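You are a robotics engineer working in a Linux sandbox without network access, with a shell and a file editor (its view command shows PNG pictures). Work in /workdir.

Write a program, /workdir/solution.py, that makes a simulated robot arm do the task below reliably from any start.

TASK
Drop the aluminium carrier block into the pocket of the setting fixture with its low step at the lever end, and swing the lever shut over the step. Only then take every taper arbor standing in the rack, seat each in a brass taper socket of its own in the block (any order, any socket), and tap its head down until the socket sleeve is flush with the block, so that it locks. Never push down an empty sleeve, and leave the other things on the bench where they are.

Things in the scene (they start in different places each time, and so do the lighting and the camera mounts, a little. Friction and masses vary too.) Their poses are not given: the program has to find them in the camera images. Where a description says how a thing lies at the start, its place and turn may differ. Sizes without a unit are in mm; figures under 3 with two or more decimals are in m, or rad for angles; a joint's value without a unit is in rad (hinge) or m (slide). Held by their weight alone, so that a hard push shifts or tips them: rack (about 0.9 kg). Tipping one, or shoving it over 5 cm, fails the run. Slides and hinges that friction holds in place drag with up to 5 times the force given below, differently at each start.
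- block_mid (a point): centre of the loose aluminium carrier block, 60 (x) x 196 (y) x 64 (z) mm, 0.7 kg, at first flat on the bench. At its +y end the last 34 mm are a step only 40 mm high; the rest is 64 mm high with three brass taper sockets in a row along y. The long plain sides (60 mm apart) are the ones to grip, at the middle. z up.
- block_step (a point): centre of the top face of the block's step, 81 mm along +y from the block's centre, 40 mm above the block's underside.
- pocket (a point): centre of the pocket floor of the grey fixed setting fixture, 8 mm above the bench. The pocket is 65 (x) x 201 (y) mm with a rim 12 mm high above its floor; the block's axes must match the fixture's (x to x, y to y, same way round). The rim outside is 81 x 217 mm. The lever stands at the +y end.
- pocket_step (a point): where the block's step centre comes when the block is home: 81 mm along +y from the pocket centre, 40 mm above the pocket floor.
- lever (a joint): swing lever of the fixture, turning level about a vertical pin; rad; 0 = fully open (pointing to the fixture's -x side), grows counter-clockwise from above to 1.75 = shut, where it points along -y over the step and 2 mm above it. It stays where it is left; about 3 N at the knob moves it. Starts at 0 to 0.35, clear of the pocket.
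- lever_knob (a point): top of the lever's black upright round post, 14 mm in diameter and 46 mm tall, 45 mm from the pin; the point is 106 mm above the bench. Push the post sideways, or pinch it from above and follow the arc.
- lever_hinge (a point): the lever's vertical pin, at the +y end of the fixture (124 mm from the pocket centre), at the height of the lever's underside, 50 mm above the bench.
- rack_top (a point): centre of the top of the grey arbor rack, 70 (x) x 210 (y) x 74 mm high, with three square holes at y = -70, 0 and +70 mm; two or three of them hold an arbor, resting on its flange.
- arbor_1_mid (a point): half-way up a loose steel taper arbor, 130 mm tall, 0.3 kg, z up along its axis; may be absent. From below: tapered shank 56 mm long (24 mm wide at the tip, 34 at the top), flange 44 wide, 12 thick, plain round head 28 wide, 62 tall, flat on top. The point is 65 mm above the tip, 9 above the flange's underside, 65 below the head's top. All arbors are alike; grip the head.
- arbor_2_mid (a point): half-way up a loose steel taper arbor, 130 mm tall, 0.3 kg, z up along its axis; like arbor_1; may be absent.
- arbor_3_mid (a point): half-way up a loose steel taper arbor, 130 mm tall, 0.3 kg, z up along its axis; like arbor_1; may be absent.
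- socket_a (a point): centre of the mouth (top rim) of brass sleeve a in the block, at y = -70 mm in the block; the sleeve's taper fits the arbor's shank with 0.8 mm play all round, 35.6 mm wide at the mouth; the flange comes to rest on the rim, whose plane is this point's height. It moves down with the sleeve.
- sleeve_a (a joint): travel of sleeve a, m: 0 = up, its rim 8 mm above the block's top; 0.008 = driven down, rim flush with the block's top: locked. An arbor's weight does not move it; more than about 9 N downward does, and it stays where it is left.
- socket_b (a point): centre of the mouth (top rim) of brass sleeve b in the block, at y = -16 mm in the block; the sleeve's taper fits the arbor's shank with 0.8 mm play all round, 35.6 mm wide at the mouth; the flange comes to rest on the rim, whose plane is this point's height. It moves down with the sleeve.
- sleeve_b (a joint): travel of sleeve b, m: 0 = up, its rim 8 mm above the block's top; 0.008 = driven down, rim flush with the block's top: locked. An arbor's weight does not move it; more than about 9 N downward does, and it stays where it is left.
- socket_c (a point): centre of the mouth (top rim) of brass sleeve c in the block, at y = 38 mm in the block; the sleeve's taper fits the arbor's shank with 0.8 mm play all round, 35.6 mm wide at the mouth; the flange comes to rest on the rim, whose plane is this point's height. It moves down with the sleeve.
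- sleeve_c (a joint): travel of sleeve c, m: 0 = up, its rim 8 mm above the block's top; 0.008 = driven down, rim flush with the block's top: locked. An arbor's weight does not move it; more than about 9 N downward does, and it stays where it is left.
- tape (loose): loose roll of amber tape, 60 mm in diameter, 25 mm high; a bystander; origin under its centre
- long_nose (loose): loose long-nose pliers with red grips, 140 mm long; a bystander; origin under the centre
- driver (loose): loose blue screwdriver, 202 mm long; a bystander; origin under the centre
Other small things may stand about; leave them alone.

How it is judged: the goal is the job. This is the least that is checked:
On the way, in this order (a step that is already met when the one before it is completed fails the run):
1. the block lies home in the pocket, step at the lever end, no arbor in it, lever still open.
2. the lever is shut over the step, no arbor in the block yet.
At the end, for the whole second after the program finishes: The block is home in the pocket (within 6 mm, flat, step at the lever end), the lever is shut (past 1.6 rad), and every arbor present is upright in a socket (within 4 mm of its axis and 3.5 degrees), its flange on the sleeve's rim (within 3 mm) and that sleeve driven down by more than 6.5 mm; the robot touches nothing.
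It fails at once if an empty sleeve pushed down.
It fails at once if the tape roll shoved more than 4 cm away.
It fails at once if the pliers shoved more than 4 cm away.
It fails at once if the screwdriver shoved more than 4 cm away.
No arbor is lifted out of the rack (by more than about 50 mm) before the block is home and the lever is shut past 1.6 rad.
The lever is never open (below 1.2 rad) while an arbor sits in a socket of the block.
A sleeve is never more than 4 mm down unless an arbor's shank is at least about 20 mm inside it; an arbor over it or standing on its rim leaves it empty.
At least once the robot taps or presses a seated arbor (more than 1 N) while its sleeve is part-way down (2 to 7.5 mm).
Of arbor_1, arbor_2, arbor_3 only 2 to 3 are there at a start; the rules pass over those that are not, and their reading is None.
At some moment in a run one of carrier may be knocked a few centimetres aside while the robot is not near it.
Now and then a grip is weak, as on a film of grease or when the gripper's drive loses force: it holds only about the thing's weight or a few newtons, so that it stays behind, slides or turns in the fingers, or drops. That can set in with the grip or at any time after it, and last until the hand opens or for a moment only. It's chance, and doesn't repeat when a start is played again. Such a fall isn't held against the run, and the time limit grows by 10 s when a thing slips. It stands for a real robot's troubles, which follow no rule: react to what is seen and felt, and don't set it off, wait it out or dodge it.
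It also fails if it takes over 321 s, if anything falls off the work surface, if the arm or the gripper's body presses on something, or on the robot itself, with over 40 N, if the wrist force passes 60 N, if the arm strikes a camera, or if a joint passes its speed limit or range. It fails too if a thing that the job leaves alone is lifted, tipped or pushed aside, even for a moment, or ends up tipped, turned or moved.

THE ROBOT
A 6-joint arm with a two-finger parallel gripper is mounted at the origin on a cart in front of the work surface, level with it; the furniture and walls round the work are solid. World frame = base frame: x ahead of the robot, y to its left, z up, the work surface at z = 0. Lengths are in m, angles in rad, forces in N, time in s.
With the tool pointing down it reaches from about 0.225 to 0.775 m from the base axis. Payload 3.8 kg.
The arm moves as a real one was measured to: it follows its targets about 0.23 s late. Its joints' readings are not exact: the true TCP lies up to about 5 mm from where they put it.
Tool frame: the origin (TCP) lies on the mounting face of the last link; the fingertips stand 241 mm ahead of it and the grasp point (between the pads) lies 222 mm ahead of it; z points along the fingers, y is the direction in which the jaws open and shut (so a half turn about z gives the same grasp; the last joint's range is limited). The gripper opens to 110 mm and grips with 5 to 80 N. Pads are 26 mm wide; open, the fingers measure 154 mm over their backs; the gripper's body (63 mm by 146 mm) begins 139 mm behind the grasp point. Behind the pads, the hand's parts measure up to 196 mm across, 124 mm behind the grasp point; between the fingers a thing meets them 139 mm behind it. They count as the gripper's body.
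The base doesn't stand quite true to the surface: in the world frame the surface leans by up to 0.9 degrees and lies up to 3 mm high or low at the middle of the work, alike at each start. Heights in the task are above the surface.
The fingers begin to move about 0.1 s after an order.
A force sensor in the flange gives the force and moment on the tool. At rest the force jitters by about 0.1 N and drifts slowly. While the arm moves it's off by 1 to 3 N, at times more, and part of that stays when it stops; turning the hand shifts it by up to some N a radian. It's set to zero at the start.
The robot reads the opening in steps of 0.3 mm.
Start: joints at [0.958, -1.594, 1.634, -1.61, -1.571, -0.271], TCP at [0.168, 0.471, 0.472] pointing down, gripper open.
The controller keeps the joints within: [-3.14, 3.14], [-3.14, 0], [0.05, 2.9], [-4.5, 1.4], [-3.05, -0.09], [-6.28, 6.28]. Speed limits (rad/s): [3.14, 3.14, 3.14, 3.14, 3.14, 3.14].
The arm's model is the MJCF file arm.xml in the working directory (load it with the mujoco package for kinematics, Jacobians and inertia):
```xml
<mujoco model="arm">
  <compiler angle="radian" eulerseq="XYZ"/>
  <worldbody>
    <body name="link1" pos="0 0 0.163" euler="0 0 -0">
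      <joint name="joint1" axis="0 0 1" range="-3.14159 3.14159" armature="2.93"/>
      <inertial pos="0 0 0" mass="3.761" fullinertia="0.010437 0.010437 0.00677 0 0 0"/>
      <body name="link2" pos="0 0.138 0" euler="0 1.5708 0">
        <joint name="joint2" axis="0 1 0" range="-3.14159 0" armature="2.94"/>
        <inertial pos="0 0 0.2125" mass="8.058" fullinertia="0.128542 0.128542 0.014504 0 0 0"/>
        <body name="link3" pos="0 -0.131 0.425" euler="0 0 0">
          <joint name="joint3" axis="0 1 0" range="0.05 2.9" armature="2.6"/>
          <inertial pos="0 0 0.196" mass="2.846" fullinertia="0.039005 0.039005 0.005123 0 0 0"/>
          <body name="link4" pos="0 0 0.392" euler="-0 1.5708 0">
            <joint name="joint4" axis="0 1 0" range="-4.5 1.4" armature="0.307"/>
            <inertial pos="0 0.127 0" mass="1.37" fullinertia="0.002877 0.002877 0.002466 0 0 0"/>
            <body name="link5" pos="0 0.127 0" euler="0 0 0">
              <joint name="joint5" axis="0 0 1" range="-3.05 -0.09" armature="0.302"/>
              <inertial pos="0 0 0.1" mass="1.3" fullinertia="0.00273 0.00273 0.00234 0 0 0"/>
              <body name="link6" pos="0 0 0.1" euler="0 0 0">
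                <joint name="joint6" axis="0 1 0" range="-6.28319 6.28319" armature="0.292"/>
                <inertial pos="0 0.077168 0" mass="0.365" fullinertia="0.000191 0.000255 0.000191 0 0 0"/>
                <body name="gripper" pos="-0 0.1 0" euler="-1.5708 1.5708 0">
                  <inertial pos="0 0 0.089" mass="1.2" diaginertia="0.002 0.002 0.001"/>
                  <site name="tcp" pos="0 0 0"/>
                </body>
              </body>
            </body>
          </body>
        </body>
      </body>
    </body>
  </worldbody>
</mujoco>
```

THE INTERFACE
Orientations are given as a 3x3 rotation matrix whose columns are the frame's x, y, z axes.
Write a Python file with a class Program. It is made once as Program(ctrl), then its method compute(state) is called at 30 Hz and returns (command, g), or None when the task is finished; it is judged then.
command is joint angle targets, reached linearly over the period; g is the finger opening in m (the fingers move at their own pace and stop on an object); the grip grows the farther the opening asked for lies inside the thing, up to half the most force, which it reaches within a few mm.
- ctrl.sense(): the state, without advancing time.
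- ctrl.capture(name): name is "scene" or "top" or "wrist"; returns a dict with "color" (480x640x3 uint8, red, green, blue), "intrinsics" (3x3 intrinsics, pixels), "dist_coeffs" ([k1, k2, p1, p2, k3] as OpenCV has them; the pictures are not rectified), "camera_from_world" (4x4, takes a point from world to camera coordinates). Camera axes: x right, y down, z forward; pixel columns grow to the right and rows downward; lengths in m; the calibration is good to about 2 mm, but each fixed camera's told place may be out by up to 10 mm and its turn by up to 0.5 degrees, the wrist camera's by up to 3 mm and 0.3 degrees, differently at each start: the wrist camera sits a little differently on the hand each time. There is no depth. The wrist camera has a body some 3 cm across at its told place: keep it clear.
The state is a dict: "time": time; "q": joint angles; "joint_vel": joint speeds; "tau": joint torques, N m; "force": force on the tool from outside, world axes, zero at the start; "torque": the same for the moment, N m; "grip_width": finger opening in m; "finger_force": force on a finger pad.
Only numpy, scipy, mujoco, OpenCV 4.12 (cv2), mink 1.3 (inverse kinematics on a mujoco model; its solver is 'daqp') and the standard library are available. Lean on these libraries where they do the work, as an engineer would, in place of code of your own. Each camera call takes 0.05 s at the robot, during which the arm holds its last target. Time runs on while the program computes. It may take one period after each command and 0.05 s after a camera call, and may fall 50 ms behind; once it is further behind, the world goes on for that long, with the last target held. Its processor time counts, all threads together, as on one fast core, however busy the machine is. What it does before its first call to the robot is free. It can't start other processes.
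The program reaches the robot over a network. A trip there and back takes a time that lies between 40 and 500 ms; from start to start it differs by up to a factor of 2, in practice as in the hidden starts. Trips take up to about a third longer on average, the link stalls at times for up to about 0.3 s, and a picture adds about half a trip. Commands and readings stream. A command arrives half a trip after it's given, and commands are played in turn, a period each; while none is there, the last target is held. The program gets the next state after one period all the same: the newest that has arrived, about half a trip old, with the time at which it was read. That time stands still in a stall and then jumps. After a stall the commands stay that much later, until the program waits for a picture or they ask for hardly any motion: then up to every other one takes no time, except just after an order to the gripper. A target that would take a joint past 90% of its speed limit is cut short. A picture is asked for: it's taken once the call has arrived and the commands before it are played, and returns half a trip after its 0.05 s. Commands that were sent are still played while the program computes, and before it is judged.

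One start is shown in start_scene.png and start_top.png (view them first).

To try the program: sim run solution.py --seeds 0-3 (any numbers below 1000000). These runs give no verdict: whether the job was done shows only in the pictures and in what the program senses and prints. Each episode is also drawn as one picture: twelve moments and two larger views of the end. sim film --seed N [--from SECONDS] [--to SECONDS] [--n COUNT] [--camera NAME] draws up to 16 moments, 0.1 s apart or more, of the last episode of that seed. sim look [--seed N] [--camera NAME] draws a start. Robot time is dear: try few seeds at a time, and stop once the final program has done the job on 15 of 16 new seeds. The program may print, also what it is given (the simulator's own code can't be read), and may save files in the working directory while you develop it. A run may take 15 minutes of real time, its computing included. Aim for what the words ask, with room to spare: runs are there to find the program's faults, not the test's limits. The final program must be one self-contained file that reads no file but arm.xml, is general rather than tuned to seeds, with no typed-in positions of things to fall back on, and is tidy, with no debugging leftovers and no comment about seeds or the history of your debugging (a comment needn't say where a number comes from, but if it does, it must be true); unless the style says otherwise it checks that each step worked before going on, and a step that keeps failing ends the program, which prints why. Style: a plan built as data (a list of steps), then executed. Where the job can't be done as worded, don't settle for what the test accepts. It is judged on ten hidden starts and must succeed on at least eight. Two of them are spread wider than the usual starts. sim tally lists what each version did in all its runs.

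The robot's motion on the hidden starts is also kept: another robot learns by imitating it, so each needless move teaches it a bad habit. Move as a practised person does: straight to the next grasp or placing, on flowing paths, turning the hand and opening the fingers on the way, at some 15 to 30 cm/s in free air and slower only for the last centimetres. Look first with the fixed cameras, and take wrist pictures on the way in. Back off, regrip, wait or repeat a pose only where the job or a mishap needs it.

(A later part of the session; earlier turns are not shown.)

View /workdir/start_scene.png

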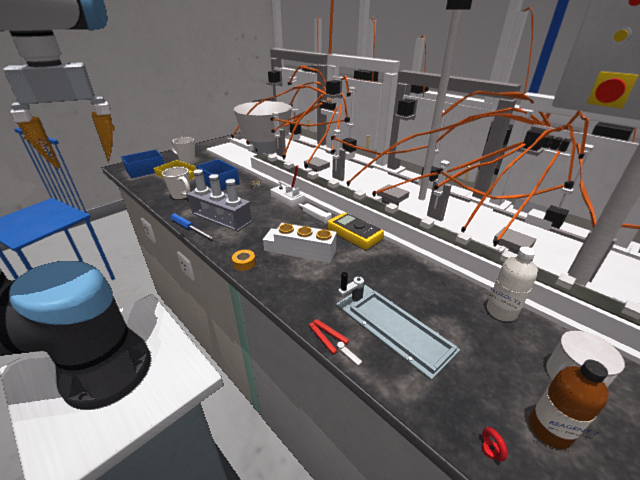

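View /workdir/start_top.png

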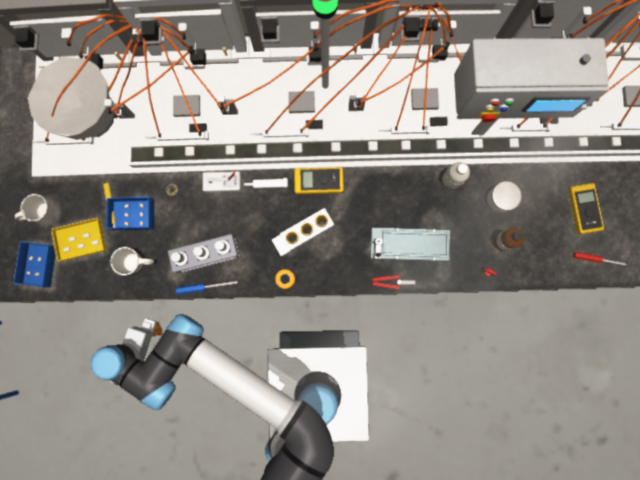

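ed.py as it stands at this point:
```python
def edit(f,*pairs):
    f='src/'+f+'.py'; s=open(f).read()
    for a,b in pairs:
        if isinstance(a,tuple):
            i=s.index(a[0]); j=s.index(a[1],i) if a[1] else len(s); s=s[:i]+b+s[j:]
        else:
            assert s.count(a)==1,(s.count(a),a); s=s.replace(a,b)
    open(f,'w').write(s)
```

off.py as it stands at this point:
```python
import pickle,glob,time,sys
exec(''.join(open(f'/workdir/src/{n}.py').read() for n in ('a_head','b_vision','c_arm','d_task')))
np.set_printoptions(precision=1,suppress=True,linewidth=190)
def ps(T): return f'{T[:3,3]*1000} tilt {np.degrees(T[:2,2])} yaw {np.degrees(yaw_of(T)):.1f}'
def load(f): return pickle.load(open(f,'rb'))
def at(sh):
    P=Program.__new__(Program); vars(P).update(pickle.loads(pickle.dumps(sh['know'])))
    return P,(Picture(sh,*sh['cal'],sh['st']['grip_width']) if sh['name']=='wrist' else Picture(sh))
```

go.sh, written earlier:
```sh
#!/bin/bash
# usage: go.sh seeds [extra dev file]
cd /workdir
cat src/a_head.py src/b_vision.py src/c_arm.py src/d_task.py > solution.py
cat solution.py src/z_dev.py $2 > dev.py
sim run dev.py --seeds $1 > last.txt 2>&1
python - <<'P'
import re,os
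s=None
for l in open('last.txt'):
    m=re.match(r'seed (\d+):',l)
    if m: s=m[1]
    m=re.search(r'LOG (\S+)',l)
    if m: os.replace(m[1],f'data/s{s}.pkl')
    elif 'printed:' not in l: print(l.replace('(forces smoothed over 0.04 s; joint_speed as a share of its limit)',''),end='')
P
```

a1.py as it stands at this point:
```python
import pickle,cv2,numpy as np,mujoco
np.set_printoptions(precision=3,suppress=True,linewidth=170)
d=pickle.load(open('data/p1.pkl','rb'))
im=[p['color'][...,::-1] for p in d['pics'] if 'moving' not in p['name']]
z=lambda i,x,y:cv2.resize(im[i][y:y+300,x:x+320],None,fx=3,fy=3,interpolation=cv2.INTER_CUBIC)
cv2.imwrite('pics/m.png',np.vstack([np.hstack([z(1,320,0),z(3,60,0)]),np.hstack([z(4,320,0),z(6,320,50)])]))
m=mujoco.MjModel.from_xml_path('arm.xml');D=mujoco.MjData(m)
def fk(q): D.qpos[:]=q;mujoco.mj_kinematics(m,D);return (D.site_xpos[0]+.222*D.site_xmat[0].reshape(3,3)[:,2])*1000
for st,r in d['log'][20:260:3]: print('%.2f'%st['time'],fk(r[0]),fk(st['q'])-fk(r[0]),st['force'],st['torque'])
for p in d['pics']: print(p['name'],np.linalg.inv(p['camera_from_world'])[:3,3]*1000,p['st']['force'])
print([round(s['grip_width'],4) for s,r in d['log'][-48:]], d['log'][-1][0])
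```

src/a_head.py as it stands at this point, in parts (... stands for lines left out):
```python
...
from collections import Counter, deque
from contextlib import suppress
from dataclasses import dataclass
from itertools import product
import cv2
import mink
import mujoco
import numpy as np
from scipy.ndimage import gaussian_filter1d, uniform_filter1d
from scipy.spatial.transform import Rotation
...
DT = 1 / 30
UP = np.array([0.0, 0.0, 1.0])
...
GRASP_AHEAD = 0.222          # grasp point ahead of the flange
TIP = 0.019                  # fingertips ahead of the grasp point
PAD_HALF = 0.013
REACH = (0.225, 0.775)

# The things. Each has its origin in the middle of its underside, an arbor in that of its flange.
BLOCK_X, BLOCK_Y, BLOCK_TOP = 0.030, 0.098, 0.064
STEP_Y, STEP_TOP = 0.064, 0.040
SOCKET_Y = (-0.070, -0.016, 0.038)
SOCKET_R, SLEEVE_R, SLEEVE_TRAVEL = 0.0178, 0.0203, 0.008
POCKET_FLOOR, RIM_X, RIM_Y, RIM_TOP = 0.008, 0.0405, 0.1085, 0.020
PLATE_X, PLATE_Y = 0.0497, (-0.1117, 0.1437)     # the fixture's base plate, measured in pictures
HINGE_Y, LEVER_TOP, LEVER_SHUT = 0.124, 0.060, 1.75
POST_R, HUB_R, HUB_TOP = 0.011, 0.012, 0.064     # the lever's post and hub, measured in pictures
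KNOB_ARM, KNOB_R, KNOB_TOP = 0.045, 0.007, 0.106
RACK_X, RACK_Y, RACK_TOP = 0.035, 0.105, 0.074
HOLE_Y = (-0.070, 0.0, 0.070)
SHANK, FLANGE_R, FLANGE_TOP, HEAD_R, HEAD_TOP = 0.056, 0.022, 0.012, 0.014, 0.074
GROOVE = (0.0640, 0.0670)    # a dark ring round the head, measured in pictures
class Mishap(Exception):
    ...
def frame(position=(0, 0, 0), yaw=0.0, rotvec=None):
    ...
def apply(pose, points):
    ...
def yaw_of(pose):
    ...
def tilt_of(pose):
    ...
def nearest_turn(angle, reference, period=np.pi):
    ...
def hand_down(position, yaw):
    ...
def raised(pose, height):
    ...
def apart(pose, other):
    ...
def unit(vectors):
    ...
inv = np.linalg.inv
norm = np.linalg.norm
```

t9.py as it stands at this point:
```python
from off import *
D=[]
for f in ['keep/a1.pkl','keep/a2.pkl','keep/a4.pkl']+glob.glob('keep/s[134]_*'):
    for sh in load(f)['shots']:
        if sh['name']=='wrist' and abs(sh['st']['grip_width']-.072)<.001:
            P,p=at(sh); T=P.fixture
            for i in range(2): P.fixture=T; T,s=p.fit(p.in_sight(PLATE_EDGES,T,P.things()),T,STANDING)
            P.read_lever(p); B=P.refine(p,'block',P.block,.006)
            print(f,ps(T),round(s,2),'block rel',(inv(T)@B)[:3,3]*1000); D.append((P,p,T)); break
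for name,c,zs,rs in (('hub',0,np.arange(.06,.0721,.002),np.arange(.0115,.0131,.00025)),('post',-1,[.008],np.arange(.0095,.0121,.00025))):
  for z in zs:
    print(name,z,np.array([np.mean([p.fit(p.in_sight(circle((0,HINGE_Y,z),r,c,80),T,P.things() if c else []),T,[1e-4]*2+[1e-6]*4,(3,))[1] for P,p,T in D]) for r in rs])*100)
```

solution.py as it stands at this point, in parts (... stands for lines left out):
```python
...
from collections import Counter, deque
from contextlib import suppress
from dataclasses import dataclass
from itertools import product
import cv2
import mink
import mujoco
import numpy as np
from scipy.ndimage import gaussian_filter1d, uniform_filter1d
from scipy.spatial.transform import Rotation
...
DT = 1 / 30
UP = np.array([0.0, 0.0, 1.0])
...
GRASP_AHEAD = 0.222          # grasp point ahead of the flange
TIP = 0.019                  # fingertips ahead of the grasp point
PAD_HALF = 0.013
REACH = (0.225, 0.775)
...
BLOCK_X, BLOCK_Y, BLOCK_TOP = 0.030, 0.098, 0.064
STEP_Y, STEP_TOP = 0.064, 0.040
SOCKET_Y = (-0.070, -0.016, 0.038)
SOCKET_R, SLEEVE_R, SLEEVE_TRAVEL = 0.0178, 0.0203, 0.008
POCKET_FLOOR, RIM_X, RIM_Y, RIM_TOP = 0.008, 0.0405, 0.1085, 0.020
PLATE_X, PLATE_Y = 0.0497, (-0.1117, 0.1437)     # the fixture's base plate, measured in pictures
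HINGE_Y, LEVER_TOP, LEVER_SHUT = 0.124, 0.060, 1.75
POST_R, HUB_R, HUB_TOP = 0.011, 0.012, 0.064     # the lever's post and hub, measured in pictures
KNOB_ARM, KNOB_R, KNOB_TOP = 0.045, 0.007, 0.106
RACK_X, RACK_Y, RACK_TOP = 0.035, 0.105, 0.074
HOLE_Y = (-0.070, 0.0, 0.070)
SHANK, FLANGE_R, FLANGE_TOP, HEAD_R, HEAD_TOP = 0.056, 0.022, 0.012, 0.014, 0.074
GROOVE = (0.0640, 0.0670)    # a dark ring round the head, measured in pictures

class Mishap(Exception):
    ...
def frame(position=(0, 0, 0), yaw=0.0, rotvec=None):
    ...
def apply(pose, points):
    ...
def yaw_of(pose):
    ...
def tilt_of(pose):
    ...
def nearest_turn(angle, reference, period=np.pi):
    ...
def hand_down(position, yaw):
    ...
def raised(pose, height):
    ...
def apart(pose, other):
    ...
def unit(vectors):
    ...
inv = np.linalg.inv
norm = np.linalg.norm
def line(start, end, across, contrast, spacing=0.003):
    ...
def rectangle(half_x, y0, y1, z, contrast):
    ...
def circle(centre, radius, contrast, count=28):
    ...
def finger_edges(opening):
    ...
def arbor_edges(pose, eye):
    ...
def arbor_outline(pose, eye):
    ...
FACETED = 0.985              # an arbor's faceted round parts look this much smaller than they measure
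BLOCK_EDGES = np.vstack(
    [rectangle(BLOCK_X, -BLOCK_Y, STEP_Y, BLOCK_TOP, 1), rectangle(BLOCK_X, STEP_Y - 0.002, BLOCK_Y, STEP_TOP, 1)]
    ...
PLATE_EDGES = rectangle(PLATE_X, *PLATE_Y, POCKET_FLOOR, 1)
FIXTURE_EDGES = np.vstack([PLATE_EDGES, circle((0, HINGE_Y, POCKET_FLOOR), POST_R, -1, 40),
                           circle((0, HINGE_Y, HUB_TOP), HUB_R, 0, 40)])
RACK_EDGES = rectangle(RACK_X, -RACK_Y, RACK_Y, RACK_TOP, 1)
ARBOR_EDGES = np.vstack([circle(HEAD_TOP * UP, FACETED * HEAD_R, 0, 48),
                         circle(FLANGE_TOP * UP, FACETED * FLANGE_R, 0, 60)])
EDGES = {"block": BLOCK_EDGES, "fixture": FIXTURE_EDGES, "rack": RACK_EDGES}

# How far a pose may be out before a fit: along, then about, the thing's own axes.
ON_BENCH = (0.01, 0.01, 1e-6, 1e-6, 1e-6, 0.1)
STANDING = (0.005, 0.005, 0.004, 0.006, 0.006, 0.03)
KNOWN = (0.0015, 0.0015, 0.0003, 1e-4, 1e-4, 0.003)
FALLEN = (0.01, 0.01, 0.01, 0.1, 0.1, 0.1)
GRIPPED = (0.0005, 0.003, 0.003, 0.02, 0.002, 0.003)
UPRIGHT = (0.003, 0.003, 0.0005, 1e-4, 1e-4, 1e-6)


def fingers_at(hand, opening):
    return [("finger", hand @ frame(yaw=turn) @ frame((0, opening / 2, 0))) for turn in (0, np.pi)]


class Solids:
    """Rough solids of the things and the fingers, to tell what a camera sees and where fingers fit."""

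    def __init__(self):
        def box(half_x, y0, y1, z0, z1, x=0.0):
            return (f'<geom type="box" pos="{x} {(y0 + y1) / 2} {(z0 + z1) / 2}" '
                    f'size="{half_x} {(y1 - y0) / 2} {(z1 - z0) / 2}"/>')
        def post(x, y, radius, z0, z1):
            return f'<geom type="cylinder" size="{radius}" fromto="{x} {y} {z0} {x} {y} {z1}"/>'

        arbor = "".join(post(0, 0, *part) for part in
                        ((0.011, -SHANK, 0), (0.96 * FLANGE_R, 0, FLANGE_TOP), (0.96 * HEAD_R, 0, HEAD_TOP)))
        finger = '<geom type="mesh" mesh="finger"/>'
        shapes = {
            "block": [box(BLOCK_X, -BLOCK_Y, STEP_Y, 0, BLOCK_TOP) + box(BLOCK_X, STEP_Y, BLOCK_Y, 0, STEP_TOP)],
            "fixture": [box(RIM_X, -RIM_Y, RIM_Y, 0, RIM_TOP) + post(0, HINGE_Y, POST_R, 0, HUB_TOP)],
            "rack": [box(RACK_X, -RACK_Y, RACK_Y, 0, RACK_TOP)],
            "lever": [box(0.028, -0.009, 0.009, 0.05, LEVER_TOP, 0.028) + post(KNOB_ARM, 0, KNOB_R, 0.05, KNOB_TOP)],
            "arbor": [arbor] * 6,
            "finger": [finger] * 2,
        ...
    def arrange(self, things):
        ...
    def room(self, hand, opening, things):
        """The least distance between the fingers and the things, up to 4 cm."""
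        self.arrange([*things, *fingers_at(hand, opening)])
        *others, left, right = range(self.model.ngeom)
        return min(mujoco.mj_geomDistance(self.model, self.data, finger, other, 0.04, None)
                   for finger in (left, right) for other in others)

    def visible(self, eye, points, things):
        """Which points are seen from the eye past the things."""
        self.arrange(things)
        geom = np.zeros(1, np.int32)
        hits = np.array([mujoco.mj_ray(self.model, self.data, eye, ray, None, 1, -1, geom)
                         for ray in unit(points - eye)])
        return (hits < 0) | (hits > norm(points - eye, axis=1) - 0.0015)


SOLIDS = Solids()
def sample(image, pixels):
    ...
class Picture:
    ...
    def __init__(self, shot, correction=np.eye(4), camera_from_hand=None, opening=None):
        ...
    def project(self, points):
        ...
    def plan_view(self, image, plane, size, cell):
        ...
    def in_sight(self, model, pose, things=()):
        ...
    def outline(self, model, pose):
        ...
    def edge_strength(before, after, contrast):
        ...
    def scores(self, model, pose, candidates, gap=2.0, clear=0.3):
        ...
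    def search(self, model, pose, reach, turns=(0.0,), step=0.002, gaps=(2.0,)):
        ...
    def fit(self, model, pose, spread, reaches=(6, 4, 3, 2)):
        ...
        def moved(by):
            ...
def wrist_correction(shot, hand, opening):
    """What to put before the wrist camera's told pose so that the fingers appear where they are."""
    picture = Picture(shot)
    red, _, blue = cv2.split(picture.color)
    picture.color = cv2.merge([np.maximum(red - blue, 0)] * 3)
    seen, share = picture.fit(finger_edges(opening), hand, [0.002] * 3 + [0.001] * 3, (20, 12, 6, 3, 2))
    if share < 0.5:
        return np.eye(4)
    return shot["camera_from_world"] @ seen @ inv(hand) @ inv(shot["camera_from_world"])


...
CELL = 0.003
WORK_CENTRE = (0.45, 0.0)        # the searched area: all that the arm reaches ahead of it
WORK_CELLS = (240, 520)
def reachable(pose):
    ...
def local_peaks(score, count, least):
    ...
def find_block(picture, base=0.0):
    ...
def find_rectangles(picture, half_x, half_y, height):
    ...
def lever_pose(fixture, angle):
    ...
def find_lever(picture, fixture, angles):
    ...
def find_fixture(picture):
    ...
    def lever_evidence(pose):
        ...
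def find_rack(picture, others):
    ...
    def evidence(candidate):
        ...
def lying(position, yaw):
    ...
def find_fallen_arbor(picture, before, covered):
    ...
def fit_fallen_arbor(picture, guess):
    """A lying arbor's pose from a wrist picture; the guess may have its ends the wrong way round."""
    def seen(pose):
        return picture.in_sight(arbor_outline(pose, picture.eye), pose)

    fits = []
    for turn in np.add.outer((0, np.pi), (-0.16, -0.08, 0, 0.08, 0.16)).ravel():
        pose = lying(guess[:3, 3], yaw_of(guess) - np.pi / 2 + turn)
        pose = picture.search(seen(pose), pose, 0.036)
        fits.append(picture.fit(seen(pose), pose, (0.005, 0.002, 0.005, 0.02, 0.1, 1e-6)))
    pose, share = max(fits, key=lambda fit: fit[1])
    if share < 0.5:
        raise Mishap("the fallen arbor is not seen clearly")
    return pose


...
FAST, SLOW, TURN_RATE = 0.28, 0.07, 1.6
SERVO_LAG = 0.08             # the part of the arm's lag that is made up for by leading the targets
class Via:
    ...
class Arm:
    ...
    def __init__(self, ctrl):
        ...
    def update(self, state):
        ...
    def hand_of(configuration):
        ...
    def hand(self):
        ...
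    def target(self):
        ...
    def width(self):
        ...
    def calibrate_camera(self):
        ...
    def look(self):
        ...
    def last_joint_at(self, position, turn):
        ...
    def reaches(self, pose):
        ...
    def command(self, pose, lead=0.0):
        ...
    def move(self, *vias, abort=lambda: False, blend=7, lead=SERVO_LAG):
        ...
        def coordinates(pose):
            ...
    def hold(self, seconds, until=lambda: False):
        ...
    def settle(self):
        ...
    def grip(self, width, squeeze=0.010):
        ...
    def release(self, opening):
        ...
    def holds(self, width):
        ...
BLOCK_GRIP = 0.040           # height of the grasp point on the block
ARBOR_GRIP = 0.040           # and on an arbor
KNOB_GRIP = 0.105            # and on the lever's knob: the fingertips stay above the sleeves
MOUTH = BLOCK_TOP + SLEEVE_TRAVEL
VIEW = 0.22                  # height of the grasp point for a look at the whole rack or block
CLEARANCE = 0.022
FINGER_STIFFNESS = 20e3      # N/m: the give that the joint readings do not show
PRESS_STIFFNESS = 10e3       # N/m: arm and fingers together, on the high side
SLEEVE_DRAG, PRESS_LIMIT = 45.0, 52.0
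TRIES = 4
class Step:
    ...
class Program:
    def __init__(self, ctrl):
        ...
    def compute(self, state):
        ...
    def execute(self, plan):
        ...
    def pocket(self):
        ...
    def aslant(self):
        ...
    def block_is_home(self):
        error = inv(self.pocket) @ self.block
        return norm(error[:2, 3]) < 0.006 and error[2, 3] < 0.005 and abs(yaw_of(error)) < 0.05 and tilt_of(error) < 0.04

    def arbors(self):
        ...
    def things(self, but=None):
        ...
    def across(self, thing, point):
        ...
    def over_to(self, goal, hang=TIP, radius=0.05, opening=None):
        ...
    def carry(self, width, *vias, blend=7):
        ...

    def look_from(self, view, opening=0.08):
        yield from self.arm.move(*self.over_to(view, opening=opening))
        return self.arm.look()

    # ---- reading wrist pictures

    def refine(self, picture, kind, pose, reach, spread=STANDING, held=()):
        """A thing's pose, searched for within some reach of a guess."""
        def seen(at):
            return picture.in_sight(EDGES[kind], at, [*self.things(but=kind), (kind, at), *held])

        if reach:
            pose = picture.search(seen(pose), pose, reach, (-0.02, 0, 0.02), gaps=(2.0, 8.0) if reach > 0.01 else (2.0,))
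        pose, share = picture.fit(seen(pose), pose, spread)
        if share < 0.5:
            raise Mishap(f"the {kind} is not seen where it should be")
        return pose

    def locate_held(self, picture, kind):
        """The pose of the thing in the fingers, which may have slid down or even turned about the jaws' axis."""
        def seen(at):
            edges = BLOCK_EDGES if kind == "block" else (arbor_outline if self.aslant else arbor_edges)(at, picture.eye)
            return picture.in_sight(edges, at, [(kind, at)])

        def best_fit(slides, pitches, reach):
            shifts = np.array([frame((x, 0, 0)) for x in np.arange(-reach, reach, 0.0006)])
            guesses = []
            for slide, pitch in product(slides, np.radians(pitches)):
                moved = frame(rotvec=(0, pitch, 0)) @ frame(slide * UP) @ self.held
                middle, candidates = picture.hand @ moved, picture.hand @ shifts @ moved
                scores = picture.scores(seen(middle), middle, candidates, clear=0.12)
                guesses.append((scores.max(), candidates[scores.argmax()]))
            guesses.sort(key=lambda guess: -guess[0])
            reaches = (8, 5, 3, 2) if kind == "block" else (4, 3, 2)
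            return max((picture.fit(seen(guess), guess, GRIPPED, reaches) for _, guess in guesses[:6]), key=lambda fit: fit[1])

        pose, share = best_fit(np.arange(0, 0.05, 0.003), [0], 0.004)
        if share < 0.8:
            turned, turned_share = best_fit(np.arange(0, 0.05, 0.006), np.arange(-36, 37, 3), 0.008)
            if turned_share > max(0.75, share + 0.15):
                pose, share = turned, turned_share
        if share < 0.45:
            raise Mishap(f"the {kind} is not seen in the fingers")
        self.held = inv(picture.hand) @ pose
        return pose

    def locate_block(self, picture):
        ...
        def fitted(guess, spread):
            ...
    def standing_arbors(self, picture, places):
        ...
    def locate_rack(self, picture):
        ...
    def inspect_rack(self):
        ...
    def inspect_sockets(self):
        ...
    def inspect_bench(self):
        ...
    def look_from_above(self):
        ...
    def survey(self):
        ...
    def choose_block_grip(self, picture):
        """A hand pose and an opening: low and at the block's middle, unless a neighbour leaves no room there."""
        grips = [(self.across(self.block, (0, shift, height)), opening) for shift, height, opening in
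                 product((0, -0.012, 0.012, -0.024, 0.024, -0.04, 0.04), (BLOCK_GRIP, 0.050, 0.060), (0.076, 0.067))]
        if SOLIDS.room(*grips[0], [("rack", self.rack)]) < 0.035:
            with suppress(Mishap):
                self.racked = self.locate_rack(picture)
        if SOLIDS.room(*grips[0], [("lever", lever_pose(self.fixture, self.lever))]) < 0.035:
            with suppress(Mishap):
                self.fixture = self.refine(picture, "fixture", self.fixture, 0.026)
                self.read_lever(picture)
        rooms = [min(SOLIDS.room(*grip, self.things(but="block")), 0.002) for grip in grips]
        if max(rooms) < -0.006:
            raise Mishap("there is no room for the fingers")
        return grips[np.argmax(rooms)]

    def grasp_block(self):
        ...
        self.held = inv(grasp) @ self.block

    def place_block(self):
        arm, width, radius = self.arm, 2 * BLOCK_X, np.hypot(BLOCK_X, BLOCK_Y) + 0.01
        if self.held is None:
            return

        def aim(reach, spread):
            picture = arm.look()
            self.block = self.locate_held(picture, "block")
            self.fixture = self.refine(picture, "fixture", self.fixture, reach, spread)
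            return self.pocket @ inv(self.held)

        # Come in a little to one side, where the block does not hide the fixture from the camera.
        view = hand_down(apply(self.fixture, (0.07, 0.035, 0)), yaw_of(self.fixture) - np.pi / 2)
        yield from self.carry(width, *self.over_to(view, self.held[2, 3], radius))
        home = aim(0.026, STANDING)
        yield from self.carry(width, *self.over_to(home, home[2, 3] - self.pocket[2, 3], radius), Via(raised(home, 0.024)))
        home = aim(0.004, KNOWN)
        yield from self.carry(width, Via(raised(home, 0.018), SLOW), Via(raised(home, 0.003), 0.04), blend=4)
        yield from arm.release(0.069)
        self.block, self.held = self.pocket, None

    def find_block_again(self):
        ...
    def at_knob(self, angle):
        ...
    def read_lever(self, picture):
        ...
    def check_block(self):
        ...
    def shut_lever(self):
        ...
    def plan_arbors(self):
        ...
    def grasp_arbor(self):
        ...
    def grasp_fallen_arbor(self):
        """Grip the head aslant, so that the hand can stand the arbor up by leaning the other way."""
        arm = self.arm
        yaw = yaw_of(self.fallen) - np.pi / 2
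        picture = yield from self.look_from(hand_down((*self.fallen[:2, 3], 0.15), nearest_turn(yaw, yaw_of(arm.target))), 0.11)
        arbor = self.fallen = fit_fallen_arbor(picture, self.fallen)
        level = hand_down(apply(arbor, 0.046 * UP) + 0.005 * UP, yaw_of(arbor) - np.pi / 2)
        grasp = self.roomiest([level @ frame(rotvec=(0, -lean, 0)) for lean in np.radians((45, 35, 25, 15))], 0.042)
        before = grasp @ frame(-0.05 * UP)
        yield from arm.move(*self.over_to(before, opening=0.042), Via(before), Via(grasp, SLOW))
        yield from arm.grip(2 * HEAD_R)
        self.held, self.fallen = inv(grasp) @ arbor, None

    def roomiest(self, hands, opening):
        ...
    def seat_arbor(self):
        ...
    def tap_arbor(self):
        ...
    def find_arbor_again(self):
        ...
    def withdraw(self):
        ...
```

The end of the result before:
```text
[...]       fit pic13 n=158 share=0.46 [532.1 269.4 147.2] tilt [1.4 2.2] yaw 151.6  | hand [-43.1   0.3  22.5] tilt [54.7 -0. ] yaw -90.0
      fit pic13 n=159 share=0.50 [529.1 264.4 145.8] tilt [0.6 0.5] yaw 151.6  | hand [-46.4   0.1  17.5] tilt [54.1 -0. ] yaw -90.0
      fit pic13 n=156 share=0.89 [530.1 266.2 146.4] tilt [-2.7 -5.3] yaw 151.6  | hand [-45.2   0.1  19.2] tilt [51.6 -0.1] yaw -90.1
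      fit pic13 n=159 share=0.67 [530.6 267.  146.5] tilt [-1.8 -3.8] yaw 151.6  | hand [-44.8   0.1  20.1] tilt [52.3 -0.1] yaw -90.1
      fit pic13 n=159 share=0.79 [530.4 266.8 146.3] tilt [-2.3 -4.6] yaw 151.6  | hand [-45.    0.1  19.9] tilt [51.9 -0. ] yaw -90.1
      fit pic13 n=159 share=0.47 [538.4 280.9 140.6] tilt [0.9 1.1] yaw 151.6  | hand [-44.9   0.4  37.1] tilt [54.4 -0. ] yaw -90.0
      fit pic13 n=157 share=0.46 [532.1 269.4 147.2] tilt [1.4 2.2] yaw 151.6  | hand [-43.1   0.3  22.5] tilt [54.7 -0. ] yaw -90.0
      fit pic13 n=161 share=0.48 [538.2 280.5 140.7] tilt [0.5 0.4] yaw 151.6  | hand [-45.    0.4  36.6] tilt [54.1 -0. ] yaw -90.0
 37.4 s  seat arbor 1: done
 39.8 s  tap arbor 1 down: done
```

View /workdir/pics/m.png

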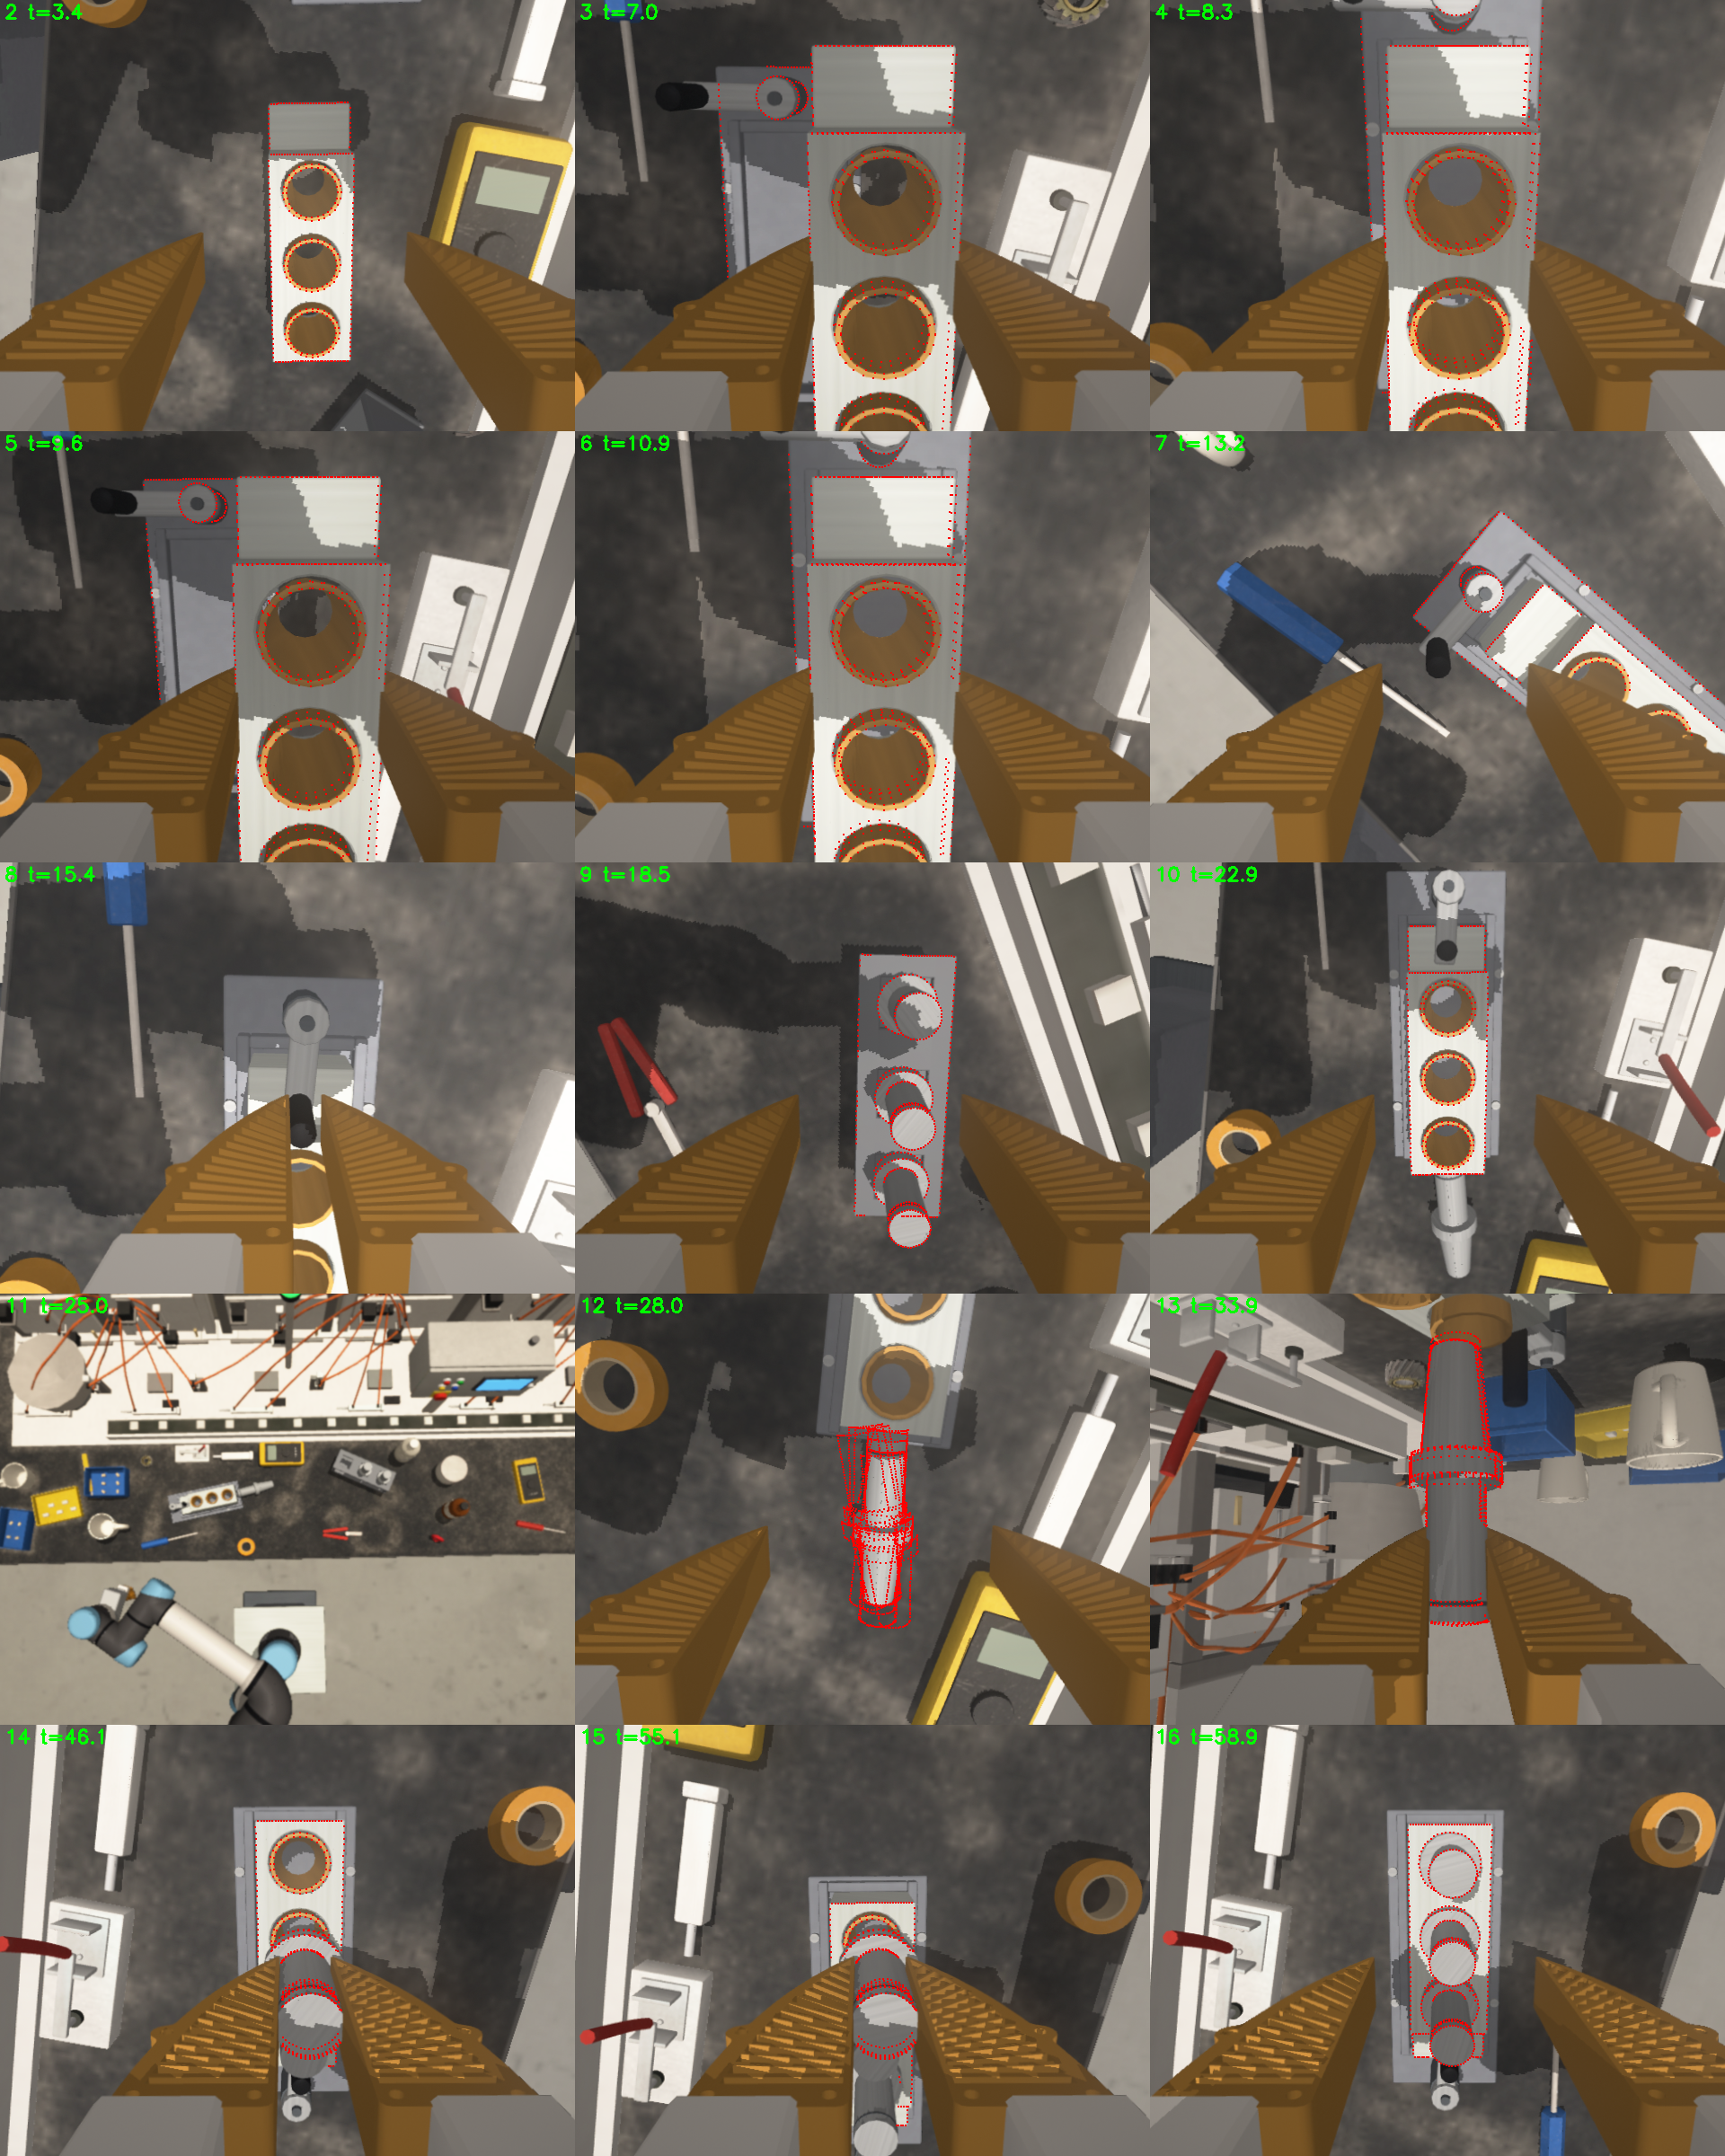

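```bash
cd /workdir; sed -i 's/0.0497, (-0.1117, 0.1437)/0.0494, (-0.1114, 0.1434)/' src/a_head.py; sed -i 's/np.arange(.0115,.0131,.00025)/np.arange(.01075,.0123,.00025)/; s/np.arange(.0095,.0121,.00025)/np.arange(.0115,.0141,.00025)/' t9.py; cat >> t9.py <<'E'
pl=[]
for P,p,T in D[:4]:
    a=p.plan_view(p.color,T@frame((0,.12,.008)),(451,301),.0002)[0][...,::-1].astype(np.uint8).copy(); cv2.circle(a,(225,170),65,(0,255,0)); pl.append(a[::-1])
for P,p,T in D[:4]:
    a=p.plan_view(p.color,T@frame((0,.12,.02)),(451,301),.0002)[0][...,::-1].astype(np.uint8).copy()
    for y in (100.5,108.5): a[int(150+5*(y-120)),::4]=(0,0,255)
    pl.append(a[::-1])
for P,p,T in D[:4]:
    a=p.plan_view(p.color,T@frame((0,.12,.066)),(451,301),.0002)[0][...,::-1].astype(np.uint8).copy(); cv2.circle(a,(225,170),60,(0,255,0)); pl.append(a[::-1])
cv2.imwrite('pics/m.png',np.vstack([np.hstack(pl[i:i+4]) for i in (0,4,8)]))
E
python t9.py
```

View /workdir/pics/m.png

```text
keep/a1.pkl [532.7 238.7   2.2] tilt [ 0.1 -0.1] yaw 10.6 0.95 block rel [-0.9 -3.1  8.5]
keep/a2.pkl [ 467.8 -237.4   -0.8] tilt [0.3 0.1] yaw -11.2 1.0 block rel [-0.2 -2.6  8.3]
keep/a4.pkl [ 541.  -304.9   -2.9] tilt [ 0.1 -0.1] yaw -11.2 1.0 block rel [ 0.1 -2.2  8.8]
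keep/s1_18862.pkl [532.7 238.7   2.2] tilt [ 0.  -0.1] yaw 10.6 0.96 block rel [-0.9 -3.1  8.5]
keep/s3_19305.pkl [556.8 320.    3.6] tilt [0.1 0.1] yaw 1.3 0.81 block rel [-0.1 -3.   7.7]
keep/s3_18862.pkl [556.3 318.4   5.3] tilt [-0.1 -0.2] yaw 1.3 0.93 block rel [1.5 1.4 6. ]
keep/s4_18862.pkl [ 541.  -305.    -2.9] tilt [ 0.1 -0.1] yaw -11.2 1.0 block rel [ 0.1 -2.3  8.7]
keep/s1_19305.pkl [532.7 238.6   2.5] tilt [-0.   0.2] yaw 10.6 0.97 block rel [-0.7 -3.3  8.5]
hub 0.06 [35.8 34.5 35.5 40.6 41.2 38.6 42.8]
hub 0.062 [37.5 41.6 43.6 45.9 50.  50.5 45.8]
hub 0.064 [39.4 45.2 57.8 59.5 61.6 53.9 45.8]
hub 0.066 [42.  58.8 70.2 69.5 63.  47.  36.6]
hub 0.068 [48.6 63.6 71.7 67.3 55.  42.5 30.6]
hub 0.07 [49.5 61.9 63.3 57.  47.7 39.4 32.3]
hub 0.07200000000000001 [45.2 49.4 52.3 49.8 42.3 40.9 35. ]
post 0.008 [46.1 70.8 81.9 80.9 77.9 62.7 37.9 15.8  9.7  8.1  7.2]
```

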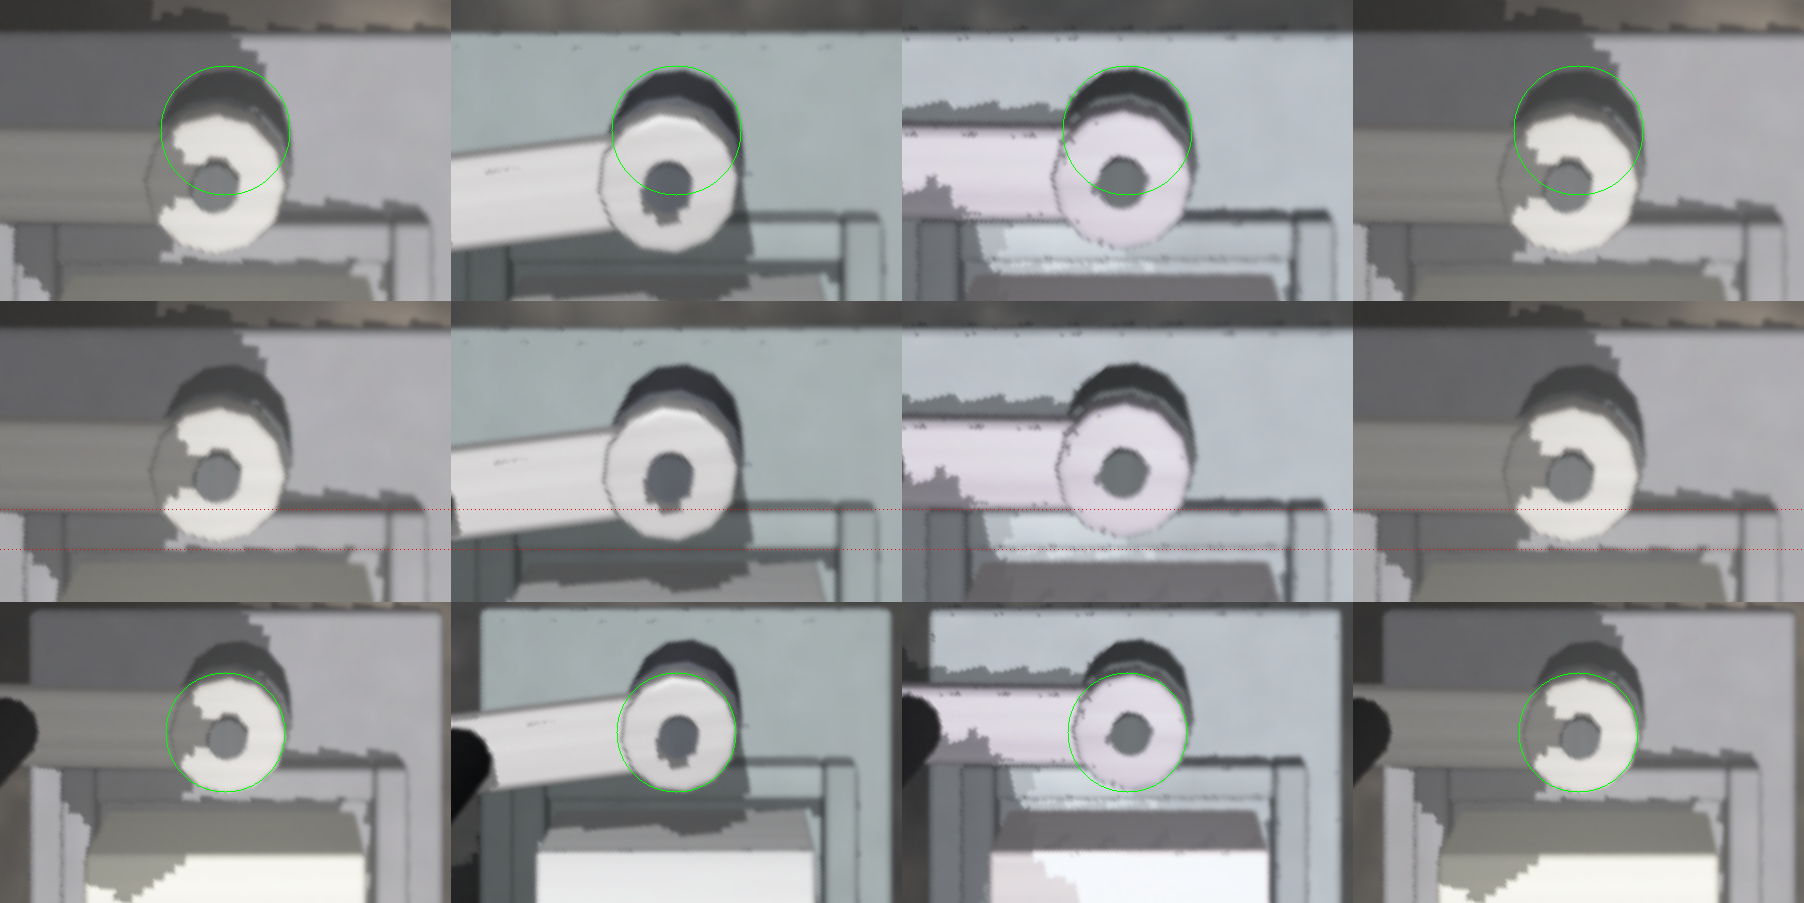

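```bash
cd /workdir; python - <<'E'
from ed import edit
edit('a_head',("0.0494, (-0.1114, 0.1434)","0.0494, (-0.1114, 0.1438)"),("0.011, 0.012, 0.064 ","0.0127, 0.0115, 0.066 "))
edit('b_vision',
("KNOWN = (0.0015, 0.0015, 0.0003, 1e-4, 1e-4, 0.003)","KNOWN = (0.002, 0.002, 0.004, 1e-4, 1e-4, 0.005)"),
("post(0, HINGE_Y, POST_R, 0, HUB_TOP)]","post(0, HINGE_Y, POST_R, 0, 0.05)\n                        + post(0, HINGE_Y, HUB_R, 0, HUB_TOP)]"),
("""            "finger": [finger] * 2,""","""            "hand": [box(0.032, -0.098, 0.098, -GRASP_AHEAD, -0.124) + post(0, 0, 0.06, -0.38, -GRASP_AHEAD)
                     + post(-0.078, 0.012, 0.025, -0.23, -0.18)],
            "finger": [finger] * 2,"""),
("Rough solids of the things and the fingers, to tell what a camera sees and where fingers fit","Rough solids of the things and the hand, to tell what a camera sees and where the hand fits"),
(("        \"\"\"The least distance","    def visible"),'''        """The least distance from the fingers, hand and wrist camera to the things, up to 4 cm."""
        self.arrange([*things, ("hand", hand), *fingers_at(hand, opening)])
        robot = np.isin(np.take(self.kinds, self.model.geom_bodyid - 1), ("hand", "finger"))
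        return min(mujoco.mj_geomDistance(self.model, self.data, own, other, 0.04, None)
                   for own, other in product(np.flatnonzero(robot), np.flatnonzero(~robot)))

'''),
(("    fits = []\n    for turn in np.add","    if share < 0.5:\n        raise Mishap(\"the fallen"),'''    def best_fit(guesses):
        return max((picture.fit(seen(pose), pose, LYING) for pose in guesses), key=lambda fit: fit[1])

    turns = np.add.outer((0, np.pi), (-0.16, -0.08, 0, 0.08, 0.16)).ravel()
    guesses = [lying(guess[:3, 3], yaw_of(guess) - np.pi / 2 + turn) for turn in turns]
    pose, _ = best_fit(picture.search(seen(pose), pose, 0.036) for pose in guesses)
    # It rests on its flange, level or tipped onto either end.
    pose, share = best_fit(pose @ frame(along * UP, rotvec=(tip, 0, 0))
                           for tip, along in product((-0.15, 0, 0.12), (-0.004, 0, 0.004)))
'''),
("GRIPPED =","LYING = (0.005, 0.003, 0.005, 0.03, 0.1, 1e-6)\nGRIPPED ="))
edit('d_task',
(("    def refine(","    def locate_held"),'''    def refine(self, picture, kind, guess, reach, spread=STANDING, rises=(0.0,), held=()):
        """A thing's pose, searched for within some reach of a guess, at one or more heights."""
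        def seen(at):
            return picture.in_sight(EDGES[kind], at, [*self.things(but=kind), (kind, at), *held])

        def fitted(pose):
            pose = picture.search(seen(pose), pose, reach, (-0.02, 0, 0.02), gaps=(2, 8) if reach > 0.01 else (2,))
            return picture.fit(seen(pose), pose, spread)

        pose, share = max((fitted(raised(guess, rise)) for rise in rises), key=lambda fit: fit[1])
        if share < 0.5:
            raise Mishap(f"the {kind} is not seen where it should be")
        return pose

'''),
("        def aim(reach, spread):","        def aim(*search):"),("self.fixture, reach, spread)","self.fixture, *search)"),
("aim(0.026, STANDING)","aim(0.03, ON_BENCH)"),("aim(0.004, KNOWN)","aim(0.006, KNOWN, (0, -0.006, 0.006))"),
("self.fixture, 0.026)\n                self.read","self.fixture, 0.026, ON_BENCH)\n                self.read"),
("(0.07, 0.035, 0)","(0.075, 0.045, 0)"),("Via(raised(home, 0.024))","Via(raised(home, 0.026))"),
("error[2, 3] < 0.005","error[2, 3] < 0.006"),
("(45, 35, 25, 15)","(45, 35, 25)"),
("np.arange(-36, 37, 3), 0.008)","np.arange(-36, 37, 3), 0.01)"))
E
cat > t10.py <<'E'
from off import *
for f in sys.argv[1:]:
    S=[sh for sh in load(f)['shots'] if sh['name']=='wrist' and abs(sh['st']['grip_width']-.058)<.002]
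    if len(S)<2: continue
    rng=np.random.default_rng(0)
    for k in range(4):
      try:
        P,p=at(S[0]); P.block=P.locate_held(p,'block'); F=P.refine(p,'fixture',frame(np.r_[rng.uniform(-.012,.012,2),0]*(k>0))@P.fixture,.03,ON_BENCH)
        P,p=at(S[1]); P.block=P.locate_held(p,'block'); P.fixture=F; G=P.refine(p,'fixture',F,.006,KNOWN,(0,-.006,.006)); print(f,ps(F),'|',ps(G))
      except Mishap as e: print(f,e)
E
python t10.py keep/s[134]_19305.pkl
```

```text
keep/s1_19305.pkl [532.5 238.6   0. ] tilt [ 0. -0.] yaw 10.3 | [533.4 238.4   1.9] tilt [ 0. -0.] yaw 10.5
keep/s1_19305.pkl [538.2 239.6   0. ] tilt [ 0. -0.] yaw 13.0 | [533.9 238.3   2.6] tilt [ 0. -0.] yaw 10.9
keep/s1_19305.pkl [532.5 238.6   0. ] tilt [ 0. -0.] yaw 10.3 | [533.4 238.4   1.9] tilt [ 0. -0.] yaw 10.5
keep/s1_19305.pkl [532.5 238.6   0. ] tilt [ 0. -0.] yaw 10.3 | [533.4 238.4   1.8] tilt [ 0. -0.] yaw 10.5
keep/s3_19305.pkl [557.2 319.3   0. ] tilt [ 0. -0.] yaw 1.0 | [558.  318.9   1.8] tilt [ 0. -0.] yaw 1.0
keep/s3_19305.pkl [557.2 319.3   0. ] tilt [ 0. -0.] yaw 1.0 | [558.  318.9   1.8] tilt [ 0. -0.] yaw 1.0
keep/s3_19305.pkl [557.2 319.3   0. ] tilt [ 0. -0.] yaw 1.0 | [558.  318.9   1.8] tilt [ 0. -0.] yaw 1.0
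keep/s3_19305.pkl [557.2 319.3   0. ] tilt [ 0. -0.] yaw 1.0 | [558.  318.9   1.8] tilt [ 0. -0.] yaw 1.0
```

```bash
cd /workdir; python - <<'E'
from ed import edit
edit('d_task',
("""            pose = picture.search(seen(pose), pose, reach, (-0.02, 0, 0.02), gaps=(2, 8) if reach > 0.01 else (2,))
""","""            if reach > 0.01:
                pose = picture.search(seen(pose), pose, reach, gaps=(2, 8))
            pose = picture.search(seen(pose), pose, min(reach, 0.01), (-0.012, 0, 0.012), step=0.0015)
"""))
E
python t10.py data/s[134].pkl; time ./go.sh 4-7 <(cat inj.py; echo "_DROPS={'e532b':('grasp arbor 2',1.5)}")
```

```text
data/s1.pkl [532.5 238.6   0. ] tilt [ 0. -0.] yaw 10.3 | [533.4 238.4   1.8] tilt [ 0. -0.] yaw 10.5
data/s1.pkl [532.5 238.6   0. ] tilt [ 0. -0.] yaw 10.3 | [533.4 238.4   1.8] tilt [ 0. -0.] yaw 10.5
data/s1.pkl [532.5 238.6   0. ] tilt [ 0. -0.] yaw 10.3 | [533.4 238.4   1.8] tilt [ 0. -0.] yaw 10.5
data/s1.pkl [532.5 238.6   0. ] tilt [ 0. -0.] yaw 10.3 | [533.4 238.4   1.8] tilt [ 0. -0.] yaw 10.5
data/s3.pkl [557.2 319.3   0. ] tilt [ 0. -0.] yaw 1.0 | [558.2 319.1   1.9] tilt [-0. -0.] yaw 1.3
data/s3.pkl [557.1 319.3   0. ] tilt [ 0. -0.] yaw 1.0 | [558.2 319.1   1.9] tilt [-0. -0.] yaw 1.3
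data/s3.pkl [557.2 319.3   0. ] tilt [ 0. -0.] yaw 1.0 | [558.2 319.1   1.9] tilt [-0. -0.] yaw 1.3
data/s3.pkl [557.2 319.3   0. ] tilt [ 0. -0.] yaw 1.0 | [558.2 319.1   1.9] tilt [-0. -0.] yaw 1.3
data/s4.pkl [ 542.3 -305.7   -0. ] tilt [ 0. -0.] yaw -11.3 | [ 541.8 -305.1   -3.5] tilt [0. 0.] yaw -11.3
data/s4.pkl [ 542.3 -305.7   -0. ] tilt [ 0. -0.] yaw -11.3 | [ 541.8 -305.1   -3.5] tilt [0. 0.] yaw -11.3
data/s4.pkl [ 542.3 -305.7   -0. ] tilt [ 0. -0.] yaw -11.3 | [ 541.8 -305.1   -3.5] tilt [0. 0.] yaw -11.3
data/s4.pkl [ 542.3 -305.7   -0. ] tilt [ 0. -0.] yaw -11.3 | [ 541.8 -305.1   -3.5] tilt [0. 0.] yaw -11.3
seed 4: ran (57.5 s, 1.92 s of it while the program computed)
  peaks : {'wrist_N': 23.96, 'joint_speed': 0.65}
      5.6 s  drop the block into the pocket: it slipped out of the fingers
     36.1 s  seat arbor 2: it slipped out of the fingers
     47.5 s  seat arbor 2: the arbor is not seen in the fingers
     56.2 s  withdraw and check the job: done
seed 5: ran (41.7 s, 0.46 s of it while the program computed)
  peaks : {'wrist_N': 32.08, 'joint_speed': 0.6}
     40.4 s  withdraw and check the job: done
seed 6: ran (48.46 s, 0.69 s of it while the program computed)
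  peaks : {'wrist_N': 25.38, 'joint_speed': 0.57}
     47.1 s  withdraw and check the job: done
seed 7: ran (42.15 s, 0.62 s of it while the program computed)
  peaks : {'wrist_N': 27.66, 'joint_speed': 0.61}
     40.8 s  withdraw and check the job: done
4 run

real	3m44.698s
user	0m1.044s
sys	0m0.304s
```

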